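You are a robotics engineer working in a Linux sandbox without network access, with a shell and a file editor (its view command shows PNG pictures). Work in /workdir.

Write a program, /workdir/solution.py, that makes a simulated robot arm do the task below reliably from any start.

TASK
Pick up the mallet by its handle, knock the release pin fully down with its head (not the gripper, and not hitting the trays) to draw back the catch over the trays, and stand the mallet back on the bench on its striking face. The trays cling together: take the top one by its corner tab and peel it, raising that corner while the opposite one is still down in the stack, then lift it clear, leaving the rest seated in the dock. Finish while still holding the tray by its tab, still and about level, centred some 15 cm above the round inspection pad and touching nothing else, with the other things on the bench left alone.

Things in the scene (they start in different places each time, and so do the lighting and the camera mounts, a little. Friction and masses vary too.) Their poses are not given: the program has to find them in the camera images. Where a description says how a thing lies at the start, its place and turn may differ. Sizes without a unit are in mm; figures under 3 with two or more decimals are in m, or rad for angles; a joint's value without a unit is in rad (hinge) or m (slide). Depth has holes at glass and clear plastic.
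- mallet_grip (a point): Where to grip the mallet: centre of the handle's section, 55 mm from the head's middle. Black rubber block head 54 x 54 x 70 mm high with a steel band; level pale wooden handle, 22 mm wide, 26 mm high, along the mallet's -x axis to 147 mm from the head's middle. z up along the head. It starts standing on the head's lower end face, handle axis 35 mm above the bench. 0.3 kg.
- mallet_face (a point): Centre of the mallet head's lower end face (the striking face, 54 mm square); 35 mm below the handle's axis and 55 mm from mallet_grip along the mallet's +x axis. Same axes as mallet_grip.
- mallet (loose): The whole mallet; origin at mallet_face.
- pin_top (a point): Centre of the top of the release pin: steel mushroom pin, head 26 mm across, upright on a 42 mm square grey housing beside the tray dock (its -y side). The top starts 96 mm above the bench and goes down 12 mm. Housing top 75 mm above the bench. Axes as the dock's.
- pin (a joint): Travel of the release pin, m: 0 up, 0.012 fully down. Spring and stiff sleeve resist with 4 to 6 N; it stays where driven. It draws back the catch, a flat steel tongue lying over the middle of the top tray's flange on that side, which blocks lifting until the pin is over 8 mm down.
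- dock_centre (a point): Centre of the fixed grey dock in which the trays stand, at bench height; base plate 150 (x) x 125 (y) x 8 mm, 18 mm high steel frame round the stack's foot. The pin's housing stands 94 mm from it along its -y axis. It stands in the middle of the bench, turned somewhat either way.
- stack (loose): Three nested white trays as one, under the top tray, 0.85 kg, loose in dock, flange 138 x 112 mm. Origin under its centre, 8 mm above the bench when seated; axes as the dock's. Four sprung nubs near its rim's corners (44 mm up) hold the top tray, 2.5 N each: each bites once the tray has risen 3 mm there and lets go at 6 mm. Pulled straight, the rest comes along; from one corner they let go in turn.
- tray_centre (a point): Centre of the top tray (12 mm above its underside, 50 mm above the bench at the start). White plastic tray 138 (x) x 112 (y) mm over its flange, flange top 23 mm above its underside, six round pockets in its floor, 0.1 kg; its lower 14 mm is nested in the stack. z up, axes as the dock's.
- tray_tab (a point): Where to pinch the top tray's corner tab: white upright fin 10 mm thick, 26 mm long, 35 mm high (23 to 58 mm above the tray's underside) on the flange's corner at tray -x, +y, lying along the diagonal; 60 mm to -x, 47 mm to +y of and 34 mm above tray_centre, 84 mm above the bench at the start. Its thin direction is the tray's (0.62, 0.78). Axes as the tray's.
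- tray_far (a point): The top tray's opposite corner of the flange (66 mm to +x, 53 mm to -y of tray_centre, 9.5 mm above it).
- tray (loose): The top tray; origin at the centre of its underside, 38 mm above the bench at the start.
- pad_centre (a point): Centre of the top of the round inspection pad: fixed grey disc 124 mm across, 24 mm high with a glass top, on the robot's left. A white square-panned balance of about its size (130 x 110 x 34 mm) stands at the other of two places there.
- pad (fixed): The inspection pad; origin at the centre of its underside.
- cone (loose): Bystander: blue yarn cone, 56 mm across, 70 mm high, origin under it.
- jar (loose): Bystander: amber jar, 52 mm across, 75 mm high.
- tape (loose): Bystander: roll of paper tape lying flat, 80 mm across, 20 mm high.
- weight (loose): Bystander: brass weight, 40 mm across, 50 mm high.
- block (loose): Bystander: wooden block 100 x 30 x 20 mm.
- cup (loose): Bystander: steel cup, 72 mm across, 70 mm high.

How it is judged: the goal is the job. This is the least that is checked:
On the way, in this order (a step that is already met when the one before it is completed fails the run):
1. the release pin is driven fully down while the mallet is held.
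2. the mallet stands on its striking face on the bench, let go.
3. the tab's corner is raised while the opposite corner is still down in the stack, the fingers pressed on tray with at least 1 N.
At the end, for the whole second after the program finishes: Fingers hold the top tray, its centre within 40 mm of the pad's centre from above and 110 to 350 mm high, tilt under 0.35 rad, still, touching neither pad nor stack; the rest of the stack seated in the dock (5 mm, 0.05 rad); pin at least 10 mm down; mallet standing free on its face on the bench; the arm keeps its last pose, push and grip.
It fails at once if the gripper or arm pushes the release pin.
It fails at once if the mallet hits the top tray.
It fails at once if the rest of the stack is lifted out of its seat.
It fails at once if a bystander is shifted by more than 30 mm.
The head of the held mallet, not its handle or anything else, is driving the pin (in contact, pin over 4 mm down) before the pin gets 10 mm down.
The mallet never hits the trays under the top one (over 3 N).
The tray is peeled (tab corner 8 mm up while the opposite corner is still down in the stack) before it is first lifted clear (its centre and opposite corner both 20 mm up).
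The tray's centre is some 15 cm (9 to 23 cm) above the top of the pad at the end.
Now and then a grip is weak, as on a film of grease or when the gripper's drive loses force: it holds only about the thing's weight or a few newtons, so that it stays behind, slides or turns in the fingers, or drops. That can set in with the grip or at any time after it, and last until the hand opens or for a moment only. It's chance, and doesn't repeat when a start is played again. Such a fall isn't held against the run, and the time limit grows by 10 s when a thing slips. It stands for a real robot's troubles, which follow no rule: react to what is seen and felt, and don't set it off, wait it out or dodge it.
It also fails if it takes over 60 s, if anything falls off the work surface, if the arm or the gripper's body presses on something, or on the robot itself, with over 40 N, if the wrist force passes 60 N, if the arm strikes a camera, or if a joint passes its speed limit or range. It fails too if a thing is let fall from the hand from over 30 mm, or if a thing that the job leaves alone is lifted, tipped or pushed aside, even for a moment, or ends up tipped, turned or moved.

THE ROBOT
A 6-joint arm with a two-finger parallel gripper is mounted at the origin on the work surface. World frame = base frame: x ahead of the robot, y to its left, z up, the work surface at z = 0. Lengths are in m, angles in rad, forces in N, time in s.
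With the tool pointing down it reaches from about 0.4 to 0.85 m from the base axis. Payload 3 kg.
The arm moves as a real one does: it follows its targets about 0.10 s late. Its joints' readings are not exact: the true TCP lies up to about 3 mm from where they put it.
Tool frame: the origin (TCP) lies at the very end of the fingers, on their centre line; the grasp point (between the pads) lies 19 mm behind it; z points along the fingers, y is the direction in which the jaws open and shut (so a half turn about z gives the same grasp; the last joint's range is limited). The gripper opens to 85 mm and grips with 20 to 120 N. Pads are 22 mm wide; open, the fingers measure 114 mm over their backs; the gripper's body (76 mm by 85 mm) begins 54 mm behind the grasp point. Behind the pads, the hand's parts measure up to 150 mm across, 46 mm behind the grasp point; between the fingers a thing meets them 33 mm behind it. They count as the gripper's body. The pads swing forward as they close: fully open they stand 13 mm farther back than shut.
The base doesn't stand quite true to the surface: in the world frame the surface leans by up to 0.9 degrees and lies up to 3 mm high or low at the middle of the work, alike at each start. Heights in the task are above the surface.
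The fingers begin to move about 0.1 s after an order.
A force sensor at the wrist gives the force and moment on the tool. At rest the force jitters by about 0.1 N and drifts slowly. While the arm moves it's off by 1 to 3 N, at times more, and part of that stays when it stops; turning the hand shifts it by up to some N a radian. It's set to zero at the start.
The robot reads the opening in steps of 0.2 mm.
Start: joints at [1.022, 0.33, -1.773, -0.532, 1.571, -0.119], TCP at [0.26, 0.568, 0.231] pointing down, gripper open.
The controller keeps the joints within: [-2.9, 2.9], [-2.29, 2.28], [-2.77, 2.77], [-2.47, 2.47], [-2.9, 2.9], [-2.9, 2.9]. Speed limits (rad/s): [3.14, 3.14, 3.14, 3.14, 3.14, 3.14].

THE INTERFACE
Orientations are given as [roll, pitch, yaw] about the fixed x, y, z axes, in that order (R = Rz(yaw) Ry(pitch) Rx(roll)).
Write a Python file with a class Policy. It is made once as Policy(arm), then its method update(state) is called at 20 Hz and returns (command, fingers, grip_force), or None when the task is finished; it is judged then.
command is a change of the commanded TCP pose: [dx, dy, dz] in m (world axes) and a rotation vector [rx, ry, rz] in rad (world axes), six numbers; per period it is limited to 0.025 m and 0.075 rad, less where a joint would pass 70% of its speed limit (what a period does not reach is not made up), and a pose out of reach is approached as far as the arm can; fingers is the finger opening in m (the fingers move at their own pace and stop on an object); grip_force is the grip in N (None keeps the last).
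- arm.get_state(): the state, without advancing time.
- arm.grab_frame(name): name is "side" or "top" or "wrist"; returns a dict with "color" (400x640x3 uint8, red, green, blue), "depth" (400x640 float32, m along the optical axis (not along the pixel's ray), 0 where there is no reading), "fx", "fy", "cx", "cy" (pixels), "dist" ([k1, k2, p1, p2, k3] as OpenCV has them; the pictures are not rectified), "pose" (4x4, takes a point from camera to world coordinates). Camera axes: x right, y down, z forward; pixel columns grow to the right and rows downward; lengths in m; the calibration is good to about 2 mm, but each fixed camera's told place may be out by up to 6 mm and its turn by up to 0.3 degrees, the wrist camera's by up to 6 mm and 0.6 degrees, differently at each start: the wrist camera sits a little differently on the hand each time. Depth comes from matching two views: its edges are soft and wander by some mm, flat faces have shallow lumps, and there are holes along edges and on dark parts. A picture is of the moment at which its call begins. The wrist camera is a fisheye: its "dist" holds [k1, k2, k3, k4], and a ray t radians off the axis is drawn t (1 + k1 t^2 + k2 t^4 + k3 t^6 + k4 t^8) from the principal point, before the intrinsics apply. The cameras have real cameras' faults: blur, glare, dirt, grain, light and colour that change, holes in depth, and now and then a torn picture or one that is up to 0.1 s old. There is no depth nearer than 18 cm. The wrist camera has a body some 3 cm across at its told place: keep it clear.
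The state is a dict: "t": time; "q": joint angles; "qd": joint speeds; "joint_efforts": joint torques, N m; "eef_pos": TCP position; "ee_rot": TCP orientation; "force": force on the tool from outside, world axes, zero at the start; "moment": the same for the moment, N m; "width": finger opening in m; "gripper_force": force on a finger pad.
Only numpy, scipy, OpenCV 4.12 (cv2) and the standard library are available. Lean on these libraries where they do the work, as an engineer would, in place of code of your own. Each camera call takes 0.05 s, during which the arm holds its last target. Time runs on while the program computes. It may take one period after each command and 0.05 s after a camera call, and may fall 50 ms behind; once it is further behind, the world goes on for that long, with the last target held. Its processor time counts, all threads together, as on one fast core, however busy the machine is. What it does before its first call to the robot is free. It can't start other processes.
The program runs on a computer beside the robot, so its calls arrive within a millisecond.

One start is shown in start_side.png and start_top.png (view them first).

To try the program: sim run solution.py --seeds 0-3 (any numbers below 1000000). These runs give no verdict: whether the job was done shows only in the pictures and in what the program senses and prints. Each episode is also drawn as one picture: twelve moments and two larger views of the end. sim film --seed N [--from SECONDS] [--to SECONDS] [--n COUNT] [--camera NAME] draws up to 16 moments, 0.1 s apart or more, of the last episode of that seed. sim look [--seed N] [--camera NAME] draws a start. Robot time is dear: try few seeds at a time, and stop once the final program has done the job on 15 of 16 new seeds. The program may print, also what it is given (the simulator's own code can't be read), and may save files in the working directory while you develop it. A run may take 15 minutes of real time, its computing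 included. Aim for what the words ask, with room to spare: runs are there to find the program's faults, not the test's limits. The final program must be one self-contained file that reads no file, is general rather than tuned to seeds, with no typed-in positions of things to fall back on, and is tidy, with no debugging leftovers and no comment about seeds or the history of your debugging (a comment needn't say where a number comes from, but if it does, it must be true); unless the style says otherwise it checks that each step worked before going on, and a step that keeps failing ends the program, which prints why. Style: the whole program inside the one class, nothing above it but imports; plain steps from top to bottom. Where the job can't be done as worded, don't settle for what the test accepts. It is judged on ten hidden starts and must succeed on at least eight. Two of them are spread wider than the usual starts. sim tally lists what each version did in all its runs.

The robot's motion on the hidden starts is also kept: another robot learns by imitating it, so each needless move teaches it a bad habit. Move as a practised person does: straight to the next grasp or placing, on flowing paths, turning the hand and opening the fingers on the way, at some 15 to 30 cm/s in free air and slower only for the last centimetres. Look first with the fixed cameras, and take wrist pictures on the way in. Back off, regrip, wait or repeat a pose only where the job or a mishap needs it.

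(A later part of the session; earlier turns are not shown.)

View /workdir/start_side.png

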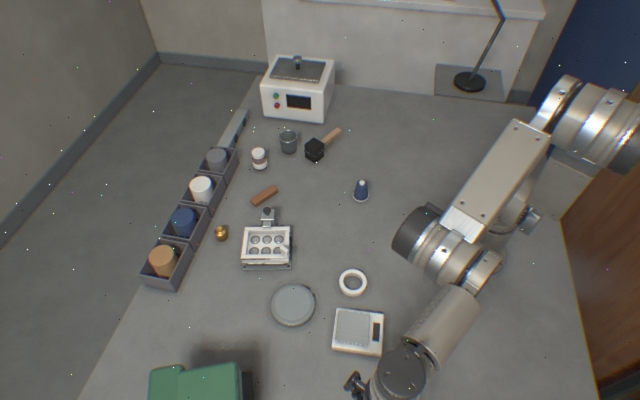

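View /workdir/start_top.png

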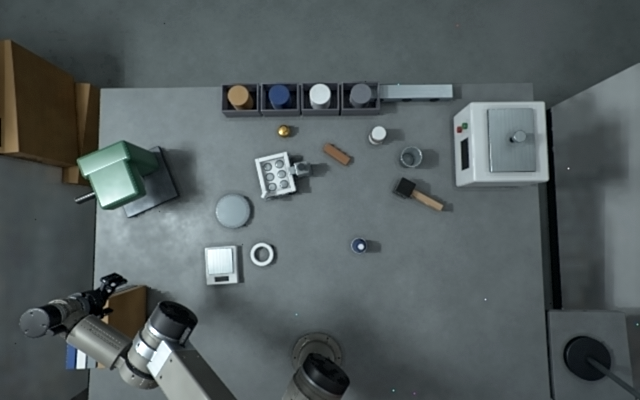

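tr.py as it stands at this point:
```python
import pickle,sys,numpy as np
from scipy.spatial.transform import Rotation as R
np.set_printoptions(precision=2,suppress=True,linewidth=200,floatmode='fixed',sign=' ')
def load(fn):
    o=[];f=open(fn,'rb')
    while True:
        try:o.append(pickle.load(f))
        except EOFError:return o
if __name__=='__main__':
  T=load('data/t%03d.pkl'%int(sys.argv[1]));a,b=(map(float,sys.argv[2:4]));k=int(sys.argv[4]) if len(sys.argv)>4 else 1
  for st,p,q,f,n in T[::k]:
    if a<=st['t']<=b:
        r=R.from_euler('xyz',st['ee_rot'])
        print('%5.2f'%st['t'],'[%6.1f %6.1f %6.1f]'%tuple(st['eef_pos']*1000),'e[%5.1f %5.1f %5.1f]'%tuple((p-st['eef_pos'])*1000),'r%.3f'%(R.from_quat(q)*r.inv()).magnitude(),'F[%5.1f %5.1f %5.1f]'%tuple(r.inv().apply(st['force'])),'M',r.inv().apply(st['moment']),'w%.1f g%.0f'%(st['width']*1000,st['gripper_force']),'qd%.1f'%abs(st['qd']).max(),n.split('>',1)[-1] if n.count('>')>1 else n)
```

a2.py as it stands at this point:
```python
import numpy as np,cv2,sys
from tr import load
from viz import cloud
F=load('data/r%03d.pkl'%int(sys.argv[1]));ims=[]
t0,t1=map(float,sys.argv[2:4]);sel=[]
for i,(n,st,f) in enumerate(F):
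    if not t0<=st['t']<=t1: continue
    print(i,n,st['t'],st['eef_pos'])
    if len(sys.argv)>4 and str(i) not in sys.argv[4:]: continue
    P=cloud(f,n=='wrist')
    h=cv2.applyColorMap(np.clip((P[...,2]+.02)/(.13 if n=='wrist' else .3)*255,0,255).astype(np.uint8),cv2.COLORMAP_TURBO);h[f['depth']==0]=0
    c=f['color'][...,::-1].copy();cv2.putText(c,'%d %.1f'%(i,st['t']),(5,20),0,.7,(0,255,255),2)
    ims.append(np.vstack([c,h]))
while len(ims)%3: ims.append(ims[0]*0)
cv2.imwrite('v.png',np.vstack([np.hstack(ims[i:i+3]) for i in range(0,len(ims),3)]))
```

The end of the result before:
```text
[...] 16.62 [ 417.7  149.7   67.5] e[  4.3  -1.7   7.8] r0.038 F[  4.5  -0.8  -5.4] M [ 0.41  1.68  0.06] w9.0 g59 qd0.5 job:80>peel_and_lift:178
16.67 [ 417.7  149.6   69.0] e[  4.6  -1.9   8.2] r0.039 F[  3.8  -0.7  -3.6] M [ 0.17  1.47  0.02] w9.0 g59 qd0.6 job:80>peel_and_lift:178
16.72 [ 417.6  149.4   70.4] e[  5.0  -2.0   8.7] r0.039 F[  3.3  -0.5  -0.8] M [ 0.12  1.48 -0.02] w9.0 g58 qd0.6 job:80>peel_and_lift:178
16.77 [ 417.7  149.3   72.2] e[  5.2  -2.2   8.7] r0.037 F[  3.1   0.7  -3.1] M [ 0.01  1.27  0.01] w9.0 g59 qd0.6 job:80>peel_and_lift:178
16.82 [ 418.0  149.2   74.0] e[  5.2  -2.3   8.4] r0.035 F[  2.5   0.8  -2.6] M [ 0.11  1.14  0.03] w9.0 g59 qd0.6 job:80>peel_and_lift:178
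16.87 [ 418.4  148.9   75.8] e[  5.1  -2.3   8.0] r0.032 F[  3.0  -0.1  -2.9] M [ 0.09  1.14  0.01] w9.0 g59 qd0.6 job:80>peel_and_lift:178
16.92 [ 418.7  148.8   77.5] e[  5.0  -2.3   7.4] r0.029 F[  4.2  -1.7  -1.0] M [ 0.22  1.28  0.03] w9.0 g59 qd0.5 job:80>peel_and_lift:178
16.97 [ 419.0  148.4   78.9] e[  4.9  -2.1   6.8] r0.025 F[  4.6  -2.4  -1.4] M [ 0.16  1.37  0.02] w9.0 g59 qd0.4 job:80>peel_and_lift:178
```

```bash
cd /workdir; python3 tr.py 2 5.7 6.7 | cut -c1-130; echo; python3 tr.py 2 9.5 13 2| cut -c1-130; python3 tr.py 4 17 18.5 2| cut -c1-130; python3 a2.py 2 0 30 4 5 6 | head -20
```

View /workdir/v.png

```text
 5.74 [ 675.2 -202.9   19.0] e[  0.6   2.8  -4.8] r0.006 F[ -0.2  -1.5   0.2] M [ 0.02 -0.02  0.03] w48.0 g0 qd0.1 grasp_mallet:11
 5.79 [ 675.1 -202.2   16.4] e[  0.7   2.0  -2.3] r0.004 F[ -0.9  -1.1   0.3] M [ 0.03 -0.03  0.02] w48.0 g0 qd0.1 grasp_mallet:12
 5.84 [ 675.1 -201.5   15.2] e[  0.7   1.4  -1.0] r0.003 F[ -0.8  -1.1   0.3] M [ 0.02 -0.02  0.02] w48.0 g0 qd0.0 grasp_mallet:12
 5.89 [ 675.2 -201.1   14.8] e[  0.6   1.0  -0.6] r0.003 F[ -0.6  -1.1   0.2] M [ 0.04 -0.01  0.01] w48.0 g0 qd0.0 grasp_mallet:12
 5.94 [ 675.3 -200.8   14.8] e[  0.5   0.6  -0.6] r0.002 F[ -0.7  -1.1   0.0] M [ 0.03 -0.02  0.01] w42.1 g0 qd0.0 grasp_mallet:12
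 5.99 [ 675.5 -200.3   14.8] e[  0.3   0.2  -0.6] r0.001 F[ -0.6  -1.1  -0.0] M [ 0.05 -0.03  0.02] w34.7 g0 qd0.0 grasp_mallet:12
 6.04 [ 675.6 -200.1   14.8] e[  0.2  -0.0  -0.6] r0.001 F[ -0.7  -1.3   0.2] M [ 0.04 -0.02  0.01] w27.2 g0 qd0.0 grasp_mallet:12
 6.09 [ 675.8 -200.0   14.9] e[  0.0  -0.2  -0.8] r0.001 F[  0.3  -2.4  -6.9] M [ 0.37 -0.05  0.06] w20.8 g95 qd0.0 grasp_mallet:1
 6.14 [ 675.8 -200.0   14.9] e[ -0.1  -0.2   1.7] r0.001 F[ -0.8   0.9  -4.7] M [-0.29 -0.19 -0.04] w20.8 g97 qd0.0 grasp_mallet:1
 6.19 [ 675.8 -199.9   15.0] e[ -0.1  -0.2   6.7] r0.001 F[ -1.2   0.8  -4.5] M [-0.22 -0.27 -0.03] w20.8 g97 qd0.0 grasp_mallet:1
 6.24 [ 675.8 -199.9   14.9] e[ -0.2  -0.3  14.2] r0.001 F[ -1.2   0.7  -4.5] M [-0.24 -0.27 -0.03] w20.8 g97 qd0.0 grasp_mallet:1
 6.29 [ 675.9 -200.0   16.2] e[ -0.4  -0.3  23.0] r0.002 F[ -1.7  -0.8   3.9] M [ 0.03 -0.09 -0.02] w20.6 g97 qd0.1 grasp_mallet:1
 6.34 [ 676.1 -200.0   21.1] e[ -0.7  -0.3  30.5] r0.001 F[ -1.3  -0.4   4.6] M [ 0.02 -0.05  0.01] w20.6 g94 qd0.3 grasp_mallet:1
 6.39 [ 676.6 -200.3   29.6] e[ -1.4  -0.2  36.0] r0.001 F[ -0.2  -1.3   4.6] M [ 0.02  0.09  0.00] w20.6 g98 qd0.4 grasp_mallet:1
 6.44 [ 677.1 -200.4   40.6] e[ -1.9  -0.1  38.2] r0.003 F[ -0.7  -1.1   4.7] M [ 0.04  0.11  0.02] w20.6 g98 qd0.5 grasp_mallet:1
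 6.49 [ 677.1 -200.5   53.1] e[ -2.1  -0.2  37.6] r0.003 F[ -0.7  -1.5   3.4] M [ 0.06  0.13  0.02] w20.6 g98 qd0.6 grasp_mallet:1
 6.54 [ 676.8 -200.3   66.2] e[ -1.9  -0.3  35.2] r0.003 F[ -0.5  -2.3   2.5] M [ 0.05  0.11  0.01] w20.6 g98 qd0.6 grasp_mallet:1
 6.59 [ 675.9 -200.0   78.1] e[ -1.1  -0.7  32.7] r0.001 F[ -0.7  -0.8   2.4] M [ 0.04  0.12  0.02] w20.6 g98 qd0.5 grasp_mallet:1
 6.64 [ 674.7 -199.4   88.4] e[ -0.9   0.7  30.5] r0.002 F[ -0.3  -1.2   2.0] M [ 0.04  0.11  0.02] w20.6 g98 qd0.5 knock_pin:130>
 6.69 [ 673.6 -199.0   97.7] e[ -1.8   4.2  28.3] r0.005 F[ -0.2  -1.1   3.3] M [ 0.03  0.12  0.01] w20.6 g98 qd0.5 knock_pin:130>

 9.59 [ 666.8 -177.3  181.6] e[  6.5 -21.8 -19.9] r0.005 F[  0.2  -1.0   0.2] M [ 0.07  0.18  0.02] w20.6 g98 qd0.3 recover_mallet
 9.69 [ 670.2 -187.4  166.9] e[  4.4 -13.8 -27.3] r0.007 F[  0.2  -0.9   2.1] M [ 0.02  0.13  0.00] w20.6 g98 qd0.4 recover_mallet
 9.79 [ 674.4 -193.3  149.0] e[  0.4  -7.7 -28.5] r0.005 F[  0.5  -0.7   3.3] M [ 0.01  0.14  0.01] w20.6 g98 qd0.5 recover_mallet
 9.89 [ 677.2 -194.7  131.4] e[ -2.3  -6.1 -25.0] r0.005 F[ -0.1  -0.1   2.6] M [ 0.04  0.12  0.02] w20.6 g98 qd0.4 recover_mallet
 9.99 [ 677.1 -194.7  114.9] e[ -2.2  -6.0 -17.6] r0.004 F[ -0.5  -0.7   3.1] M [ 0.03  0.12  0.02] w20.6 g98 qd0.3 recover_mallet
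10.09 [ 677.2 -194.7  103.5] e[ -2.2  -5.9 -10.9] r0.005 F[ -0.9  -0.9   3.8] M [ 0.05  0.09  0.01] w20.6 g98 qd0.2 recover_mallet
10.24 [ 676.3 -197.1   95.5] e[ -1.3  -3.5  -6.9] r0.004 F[ -1.1  -1.4   2.9] M [ 0.03  0.11  0.02] w20.6 g98 qd0.1 recover_mallet
10.34 [ 675.9 -198.6   91.6] e[ -0.9  -2.0  -7.0] r0.003 F[ -0.5  -0.9   3.0] M [ 0.03  0.11  0.01] w20.6 g98 qd0.1 recover_mallet
10.44 [ 675.5 -199.4   87.2] e[ -0.4  -1.1  -6.6] r0.002 F[ -0.8  -0.9   2.9] M [ 0.02  0.10  0.02] w20.6 g98 qd0.1 recover_mallet
10.54 [ 675.4 -199.9   83.0] e[ -0.2  -0.6  -6.4] r0.001 F[ -0.8  -0.8   2.9] M [ 0.02  0.10  0.03] w20.6 g98 qd0.1 recover_mallet
10.64 [ 675.3 -200.1   78.8] e[ -0.1  -0.4  -6.2] r0.001 F[ -0.5  -0.9   3.0] M [ 0.03  0.11 -0.00] w20.6 g98 qd0.1 recover_mallet
10.74 [ 675.3 -200.2   74.8] e[ -0.0  -0.3  -6.2] r0.001 F[ -0.3  -0.7   3.2] M [ 0.03  0.10  0.01] w20.6 g98 qd0.1 recover_mallet
10.84 [ 675.3 -200.2   70.7] e[ -0.0  -0.2  -6.1] r0.001 F[ -0.4  -1.0   2.9] M [ 0.03  0.10  0.01] w20.6 g98 qd0.1 recover_mallet
10.94 [ 675.3 -200.2   66.7] e[  0.0  -0.2  -6.1] r0.001 F[ -0.9  -1.5   2.8] M [ 0.04  0.09  0.03] w20.6 g98 qd0.1 recover_mallet
11.04 [ 675.3 -200.2   62.7] e[  0.0  -0.2  -6.1] r0.001 F[ -1.0  -1.1   2.7] M [ 0.03  0.10  0.02] w20.6 g98 qd0.1 recover_mallet
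11.14 [ 675.4 -200.2   58.7] e[  0.0  -0.1  -6.1] r0.001 F[ -0.6  -1.3   2.6] M [ 0.04  0.10  0.02] w20.6 g98 qd0.1 recover_mallet
11.24 [ 675.4 -200.3   54.7] e[  0.1  -0.1  -6.1] r0.001 F[ -0.9  -0.7   2.7] M [ 0.03  0.09  0.01] w20.6 g98 qd0.1 recover_mallet
11.34 [ 675.4 -200.3   50.6] e[  0.1  -0.1  -6.1] r0.001 F[ -0.9  -0.7   2.9] M [ 0.04  0.10  0.01] w20.6 g98 qd0.1 recover_mallet
11.44 [ 675.3 -200.2   46.5] e[  0.2  -0.0  -6.0] r0.001 F[ -1.1  -1.2   2.8] M [ 0.04  0.09  0.01] w20.6 g98 qd0.1 recover_mallet
11.54 [ 675.2 -200.2   42.4] e[  0.3  -0.1  -5.9] r0.001 F[ -1.1  -1.1   3.3] M [ 0.03  0.10  0.01] w20.6 g98 qd0.1 recover_mallet
11.64 [ 675.0 -200.1   38.2] e[  0.6  -0.1  -5.6] r0.001 F[ -0.4  -1.6   3.4] M [ 0.06  0.11  0.01] w20.6 g98 qd0.1 recover_mallet
11.74 [ 674.8 -200.0   33.9] e[  0.8  -0.2  -5.4] r0.001 F[ -0.9  -1.4   2.9] M [ 0.05  0.10  0.01] w20.6 g98 qd0.1 recover_mallet
11.84 [ 674.5 -199.9   29.6] e[  1.2  -0.3  -5.1] r0.002 F[ -0.4  -1.0   2.8] M [ 0.03  0.09  0.02] w20.6 g98 qd0.1 recover_mallet
11.94 [ 674.1 -199.7   25.3] e[  1.6  -0.5  -4.7] r0.003 F[ -0.4  -1.2   2.3] M [ 0.04  0.10  0.02] w20.6 g98 qd0.1 recover_mallet
12.04 [ 673.8 -199.6   21.0] e[  2.0  -0.5  -2.4] r0.003 F[  3.8  -0.6  -4.1] M [ 0.05  0.46  0.04] w20.6 g99 qd0.1 recover_mallet
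12.14 [ 674.6 -200.3   19.3] e[  1.1   0.1  -0.8] r0.001 F[ -3.0   7.6 -19.0] M [-1.59 -2.17 -0.61] w20.6 g101 qd0.0 recover_malle
12.24 [ 674.4 -200.0   18.1] e[  1.4  -0.1   0.5] r0.002 F[ -0.9  -1.4   0.2] M [ 0.04 -0.02  0.03] w33.9 g0 qd0.0 recover_mallet:
12.34 [ 674.3 -200.0   18.0] e[  1.3  -0.2   8.1] r0.002 F[ -0.8  -1.5  -0.1] M [ 0.03 -0.02  0.02] w47.4 g0 qd0.0 recover_mallet:
12.44 [ 674.5 -200.1   19.4] e[  1.0  -0.2  24.2] r0.001 F[ -0.8  -0.9   1.8] M [ 0.03 -0.03  0.02] w48.0 g0 qd0.1 recover_mallet:
12.54 [ 675.2 -200.3   33.0] e[  0.0  -0.1  37.1] r0.001 F[ -0.0  -1.1   1.3] M [ 0.04 -0.03  0.02] w48.0 g0 qd0.4 recover_mallet:
12.64 [ 675.7 -200.6   56.6] e[ -0.8  -0.1  41.5] r0.001 F[ -0.7  -1.3  -0.1] M [ 0.06 -0.00  0.02] w48.0 g0 qd0.6 recover_mallet:
12.74 [ 675.0 -200.3   83.4] e[ -0.4  -0.5  42.7] r0.001 F[ -1.7  -0.2   0.3] M [ 0.04 -0.02  0.01] w48.0 g0 qd0.6 recover_mallet:
12.84 [ 675.1 -200.3  111.6] e[ -0.8  -0.7  42.5] r0.001 F[ -0.7  -1.3  -0.1] M [ 0.04 -0.02  0.02] w48.0 g0 qd0.7 recover_mallet:
12.94 [ 675.1 -200.3  139.6] e[ -1.0  -0.9  40.7] r0.001 F[ -0.2  -0.5   0.5] M [ 0.03 -0.02  0.00] w48.0 g0 qd0.7 recover_mallet:
17.07 [ 419.5  148.1   81.2] e[  4.5  -1.9   5.1] r0.016 F[  3.7   0.2  -2.7] M [-0.12  1.14  0.06] w9.0 g59 qd0.3 job:80>peel_and
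17.22 [ 420.8  147.6   83.7] e[  3.2  -1.4   9.1] r0.008 F[  1.6   1.6   0.5] M [-0.49  0.35  0.26] w9.0 g59 qd0.1 peel_and_lift:1
17.32 [ 421.6  147.4   88.4] e[  2.2  -1.2  12.4] r0.005 F[  0.8   0.1   1.5] M [ 0.08 -0.05 -0.01] w9.0 g58 qd0.3 peel_and_lift:1
17.42 [ 422.3  147.3   96.6] e[  1.5  -1.3  14.7] r0.014 F[  1.0   0.1   0.6] M [-0.00  0.14  0.04] w9.0 g59 qd0.4 peel_and_lift:1
17.52 [ 422.3  147.3  105.8] e[  1.2  -1.3  24.6] r0.065 F[  1.9  -0.1   1.6] M [ 0.02  0.14  0.04] w9.0 g59 qd0.4 peel_and_lift:1
17.67 [ 427.8  145.7  130.8] e[  0.4   4.9  16.6] r0.029 F[  1.6   0.3   0.5] M [ 0.01  0.14  0.04] w9.0 g59 qd0.3 present_tray:19
17.77 [ 426.3  147.4  140.4] e[ 12.9  14.1  19.6] r0.021 F[  0.1   1.3   3.1] M [-0.18 -0.00  0.05] w9.0 g59 qd0.5 present_tray:19
17.87 [ 434.3  155.5  153.7] e[ 22.1  22.6  13.5] r0.019 F[  1.6   2.0   1.4] M [-0.10  0.04  0.05] w9.0 g59 qd0.5 present_tray:19
17.97 [ 450.0  169.8  166.7] e[ 26.1  27.7   5.1] r0.014 F[  1.0   1.0   0.8] M [-0.07  0.03  0.04] w9.0 g59 qd0.7 present_tray:19
18.07 [ 469.0  187.9  173.2] e[ 26.9  28.9   3.2] r0.014 F[  1.8  -0.2   0.6] M [-0.03  0.05  0.05] w9.0 g59 qd0.8 present_tray:19
18.17 [ 488.7  206.9  178.0] e[ 26.0  28.1   2.7] r0.013 F[  1.0   0.4   0.3] M [-0.03  0.00  0.02] w9.0 g59 qd0.8 present_tray:19
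18.27 [ 508.0  225.6  182.7] e[ 21.9  24.3   1.7] r0.011 F[  0.3  -0.4   1.2] M [ 0.04 -0.00  0.03] w9.0 g59 qd0.8 present_tray:19
18.37 [ 524.5  241.7  186.6] e[ 17.0  19.5   0.4] r0.010 F[  0.4  -0.2   0.5] M [ 0.02  0.00  0.03] w9.0 g59 qd0.7 present_tray:19
18.47 [ 537.6  254.5  189.8] e[ 12.0  14.7  -0.8] r0.009 F[  1.9  -1.0   1.1] M [ 0.02  0.01  0.02] w9.0 g59 qd0.5 present_tray:19
0 top 0.0 [ 0.26  0.57  0.23]
1 side 0.9167 [ 0.26  0.57  0.23]
2 wrist 1.0333 [ 0.26  0.57  0.23]
3 wrist 4.8417 [ 0.67 -0.20  0.13]
4 wrist 5.0417 [ 0.67 -0.20  0.11]
5 wrist 7.4917 [ 0.61 -0.06  0.14]
6 wrist 10.0917 [ 0.68 -0.19  0.10]
7 top 13.6917 [ 0.67 -0.20  0.24]
8 side 13.7417 [ 0.67 -0.20  0.24]
9 wrist 13.7917 [ 0.67 -0.20  0.24]
10 wrist 14.875 [ 0.67 -0.21  0.14]
11 wrist 15.075 [ 0.67 -0.21  0.12]
12 wrist 17.525 [ 0.61 -0.06  0.14]
13 wrist 19.225 [ 0.65 -0.14  0.14]
14 wrist 20.975 [ 0.68 -0.20  0.11]
15 wrist 22.775 [ 0.55  0.16  0.19]
16 wrist 22.975 [ 0.55  0.17  0.17]
17 wrist 24.975 [ 0.54  0.17  0.08]
18 wrist 25.425 [ 0.55  0.16  0.12]
19 wrist 27.075 [ 0.39  0.39  0.19]
```

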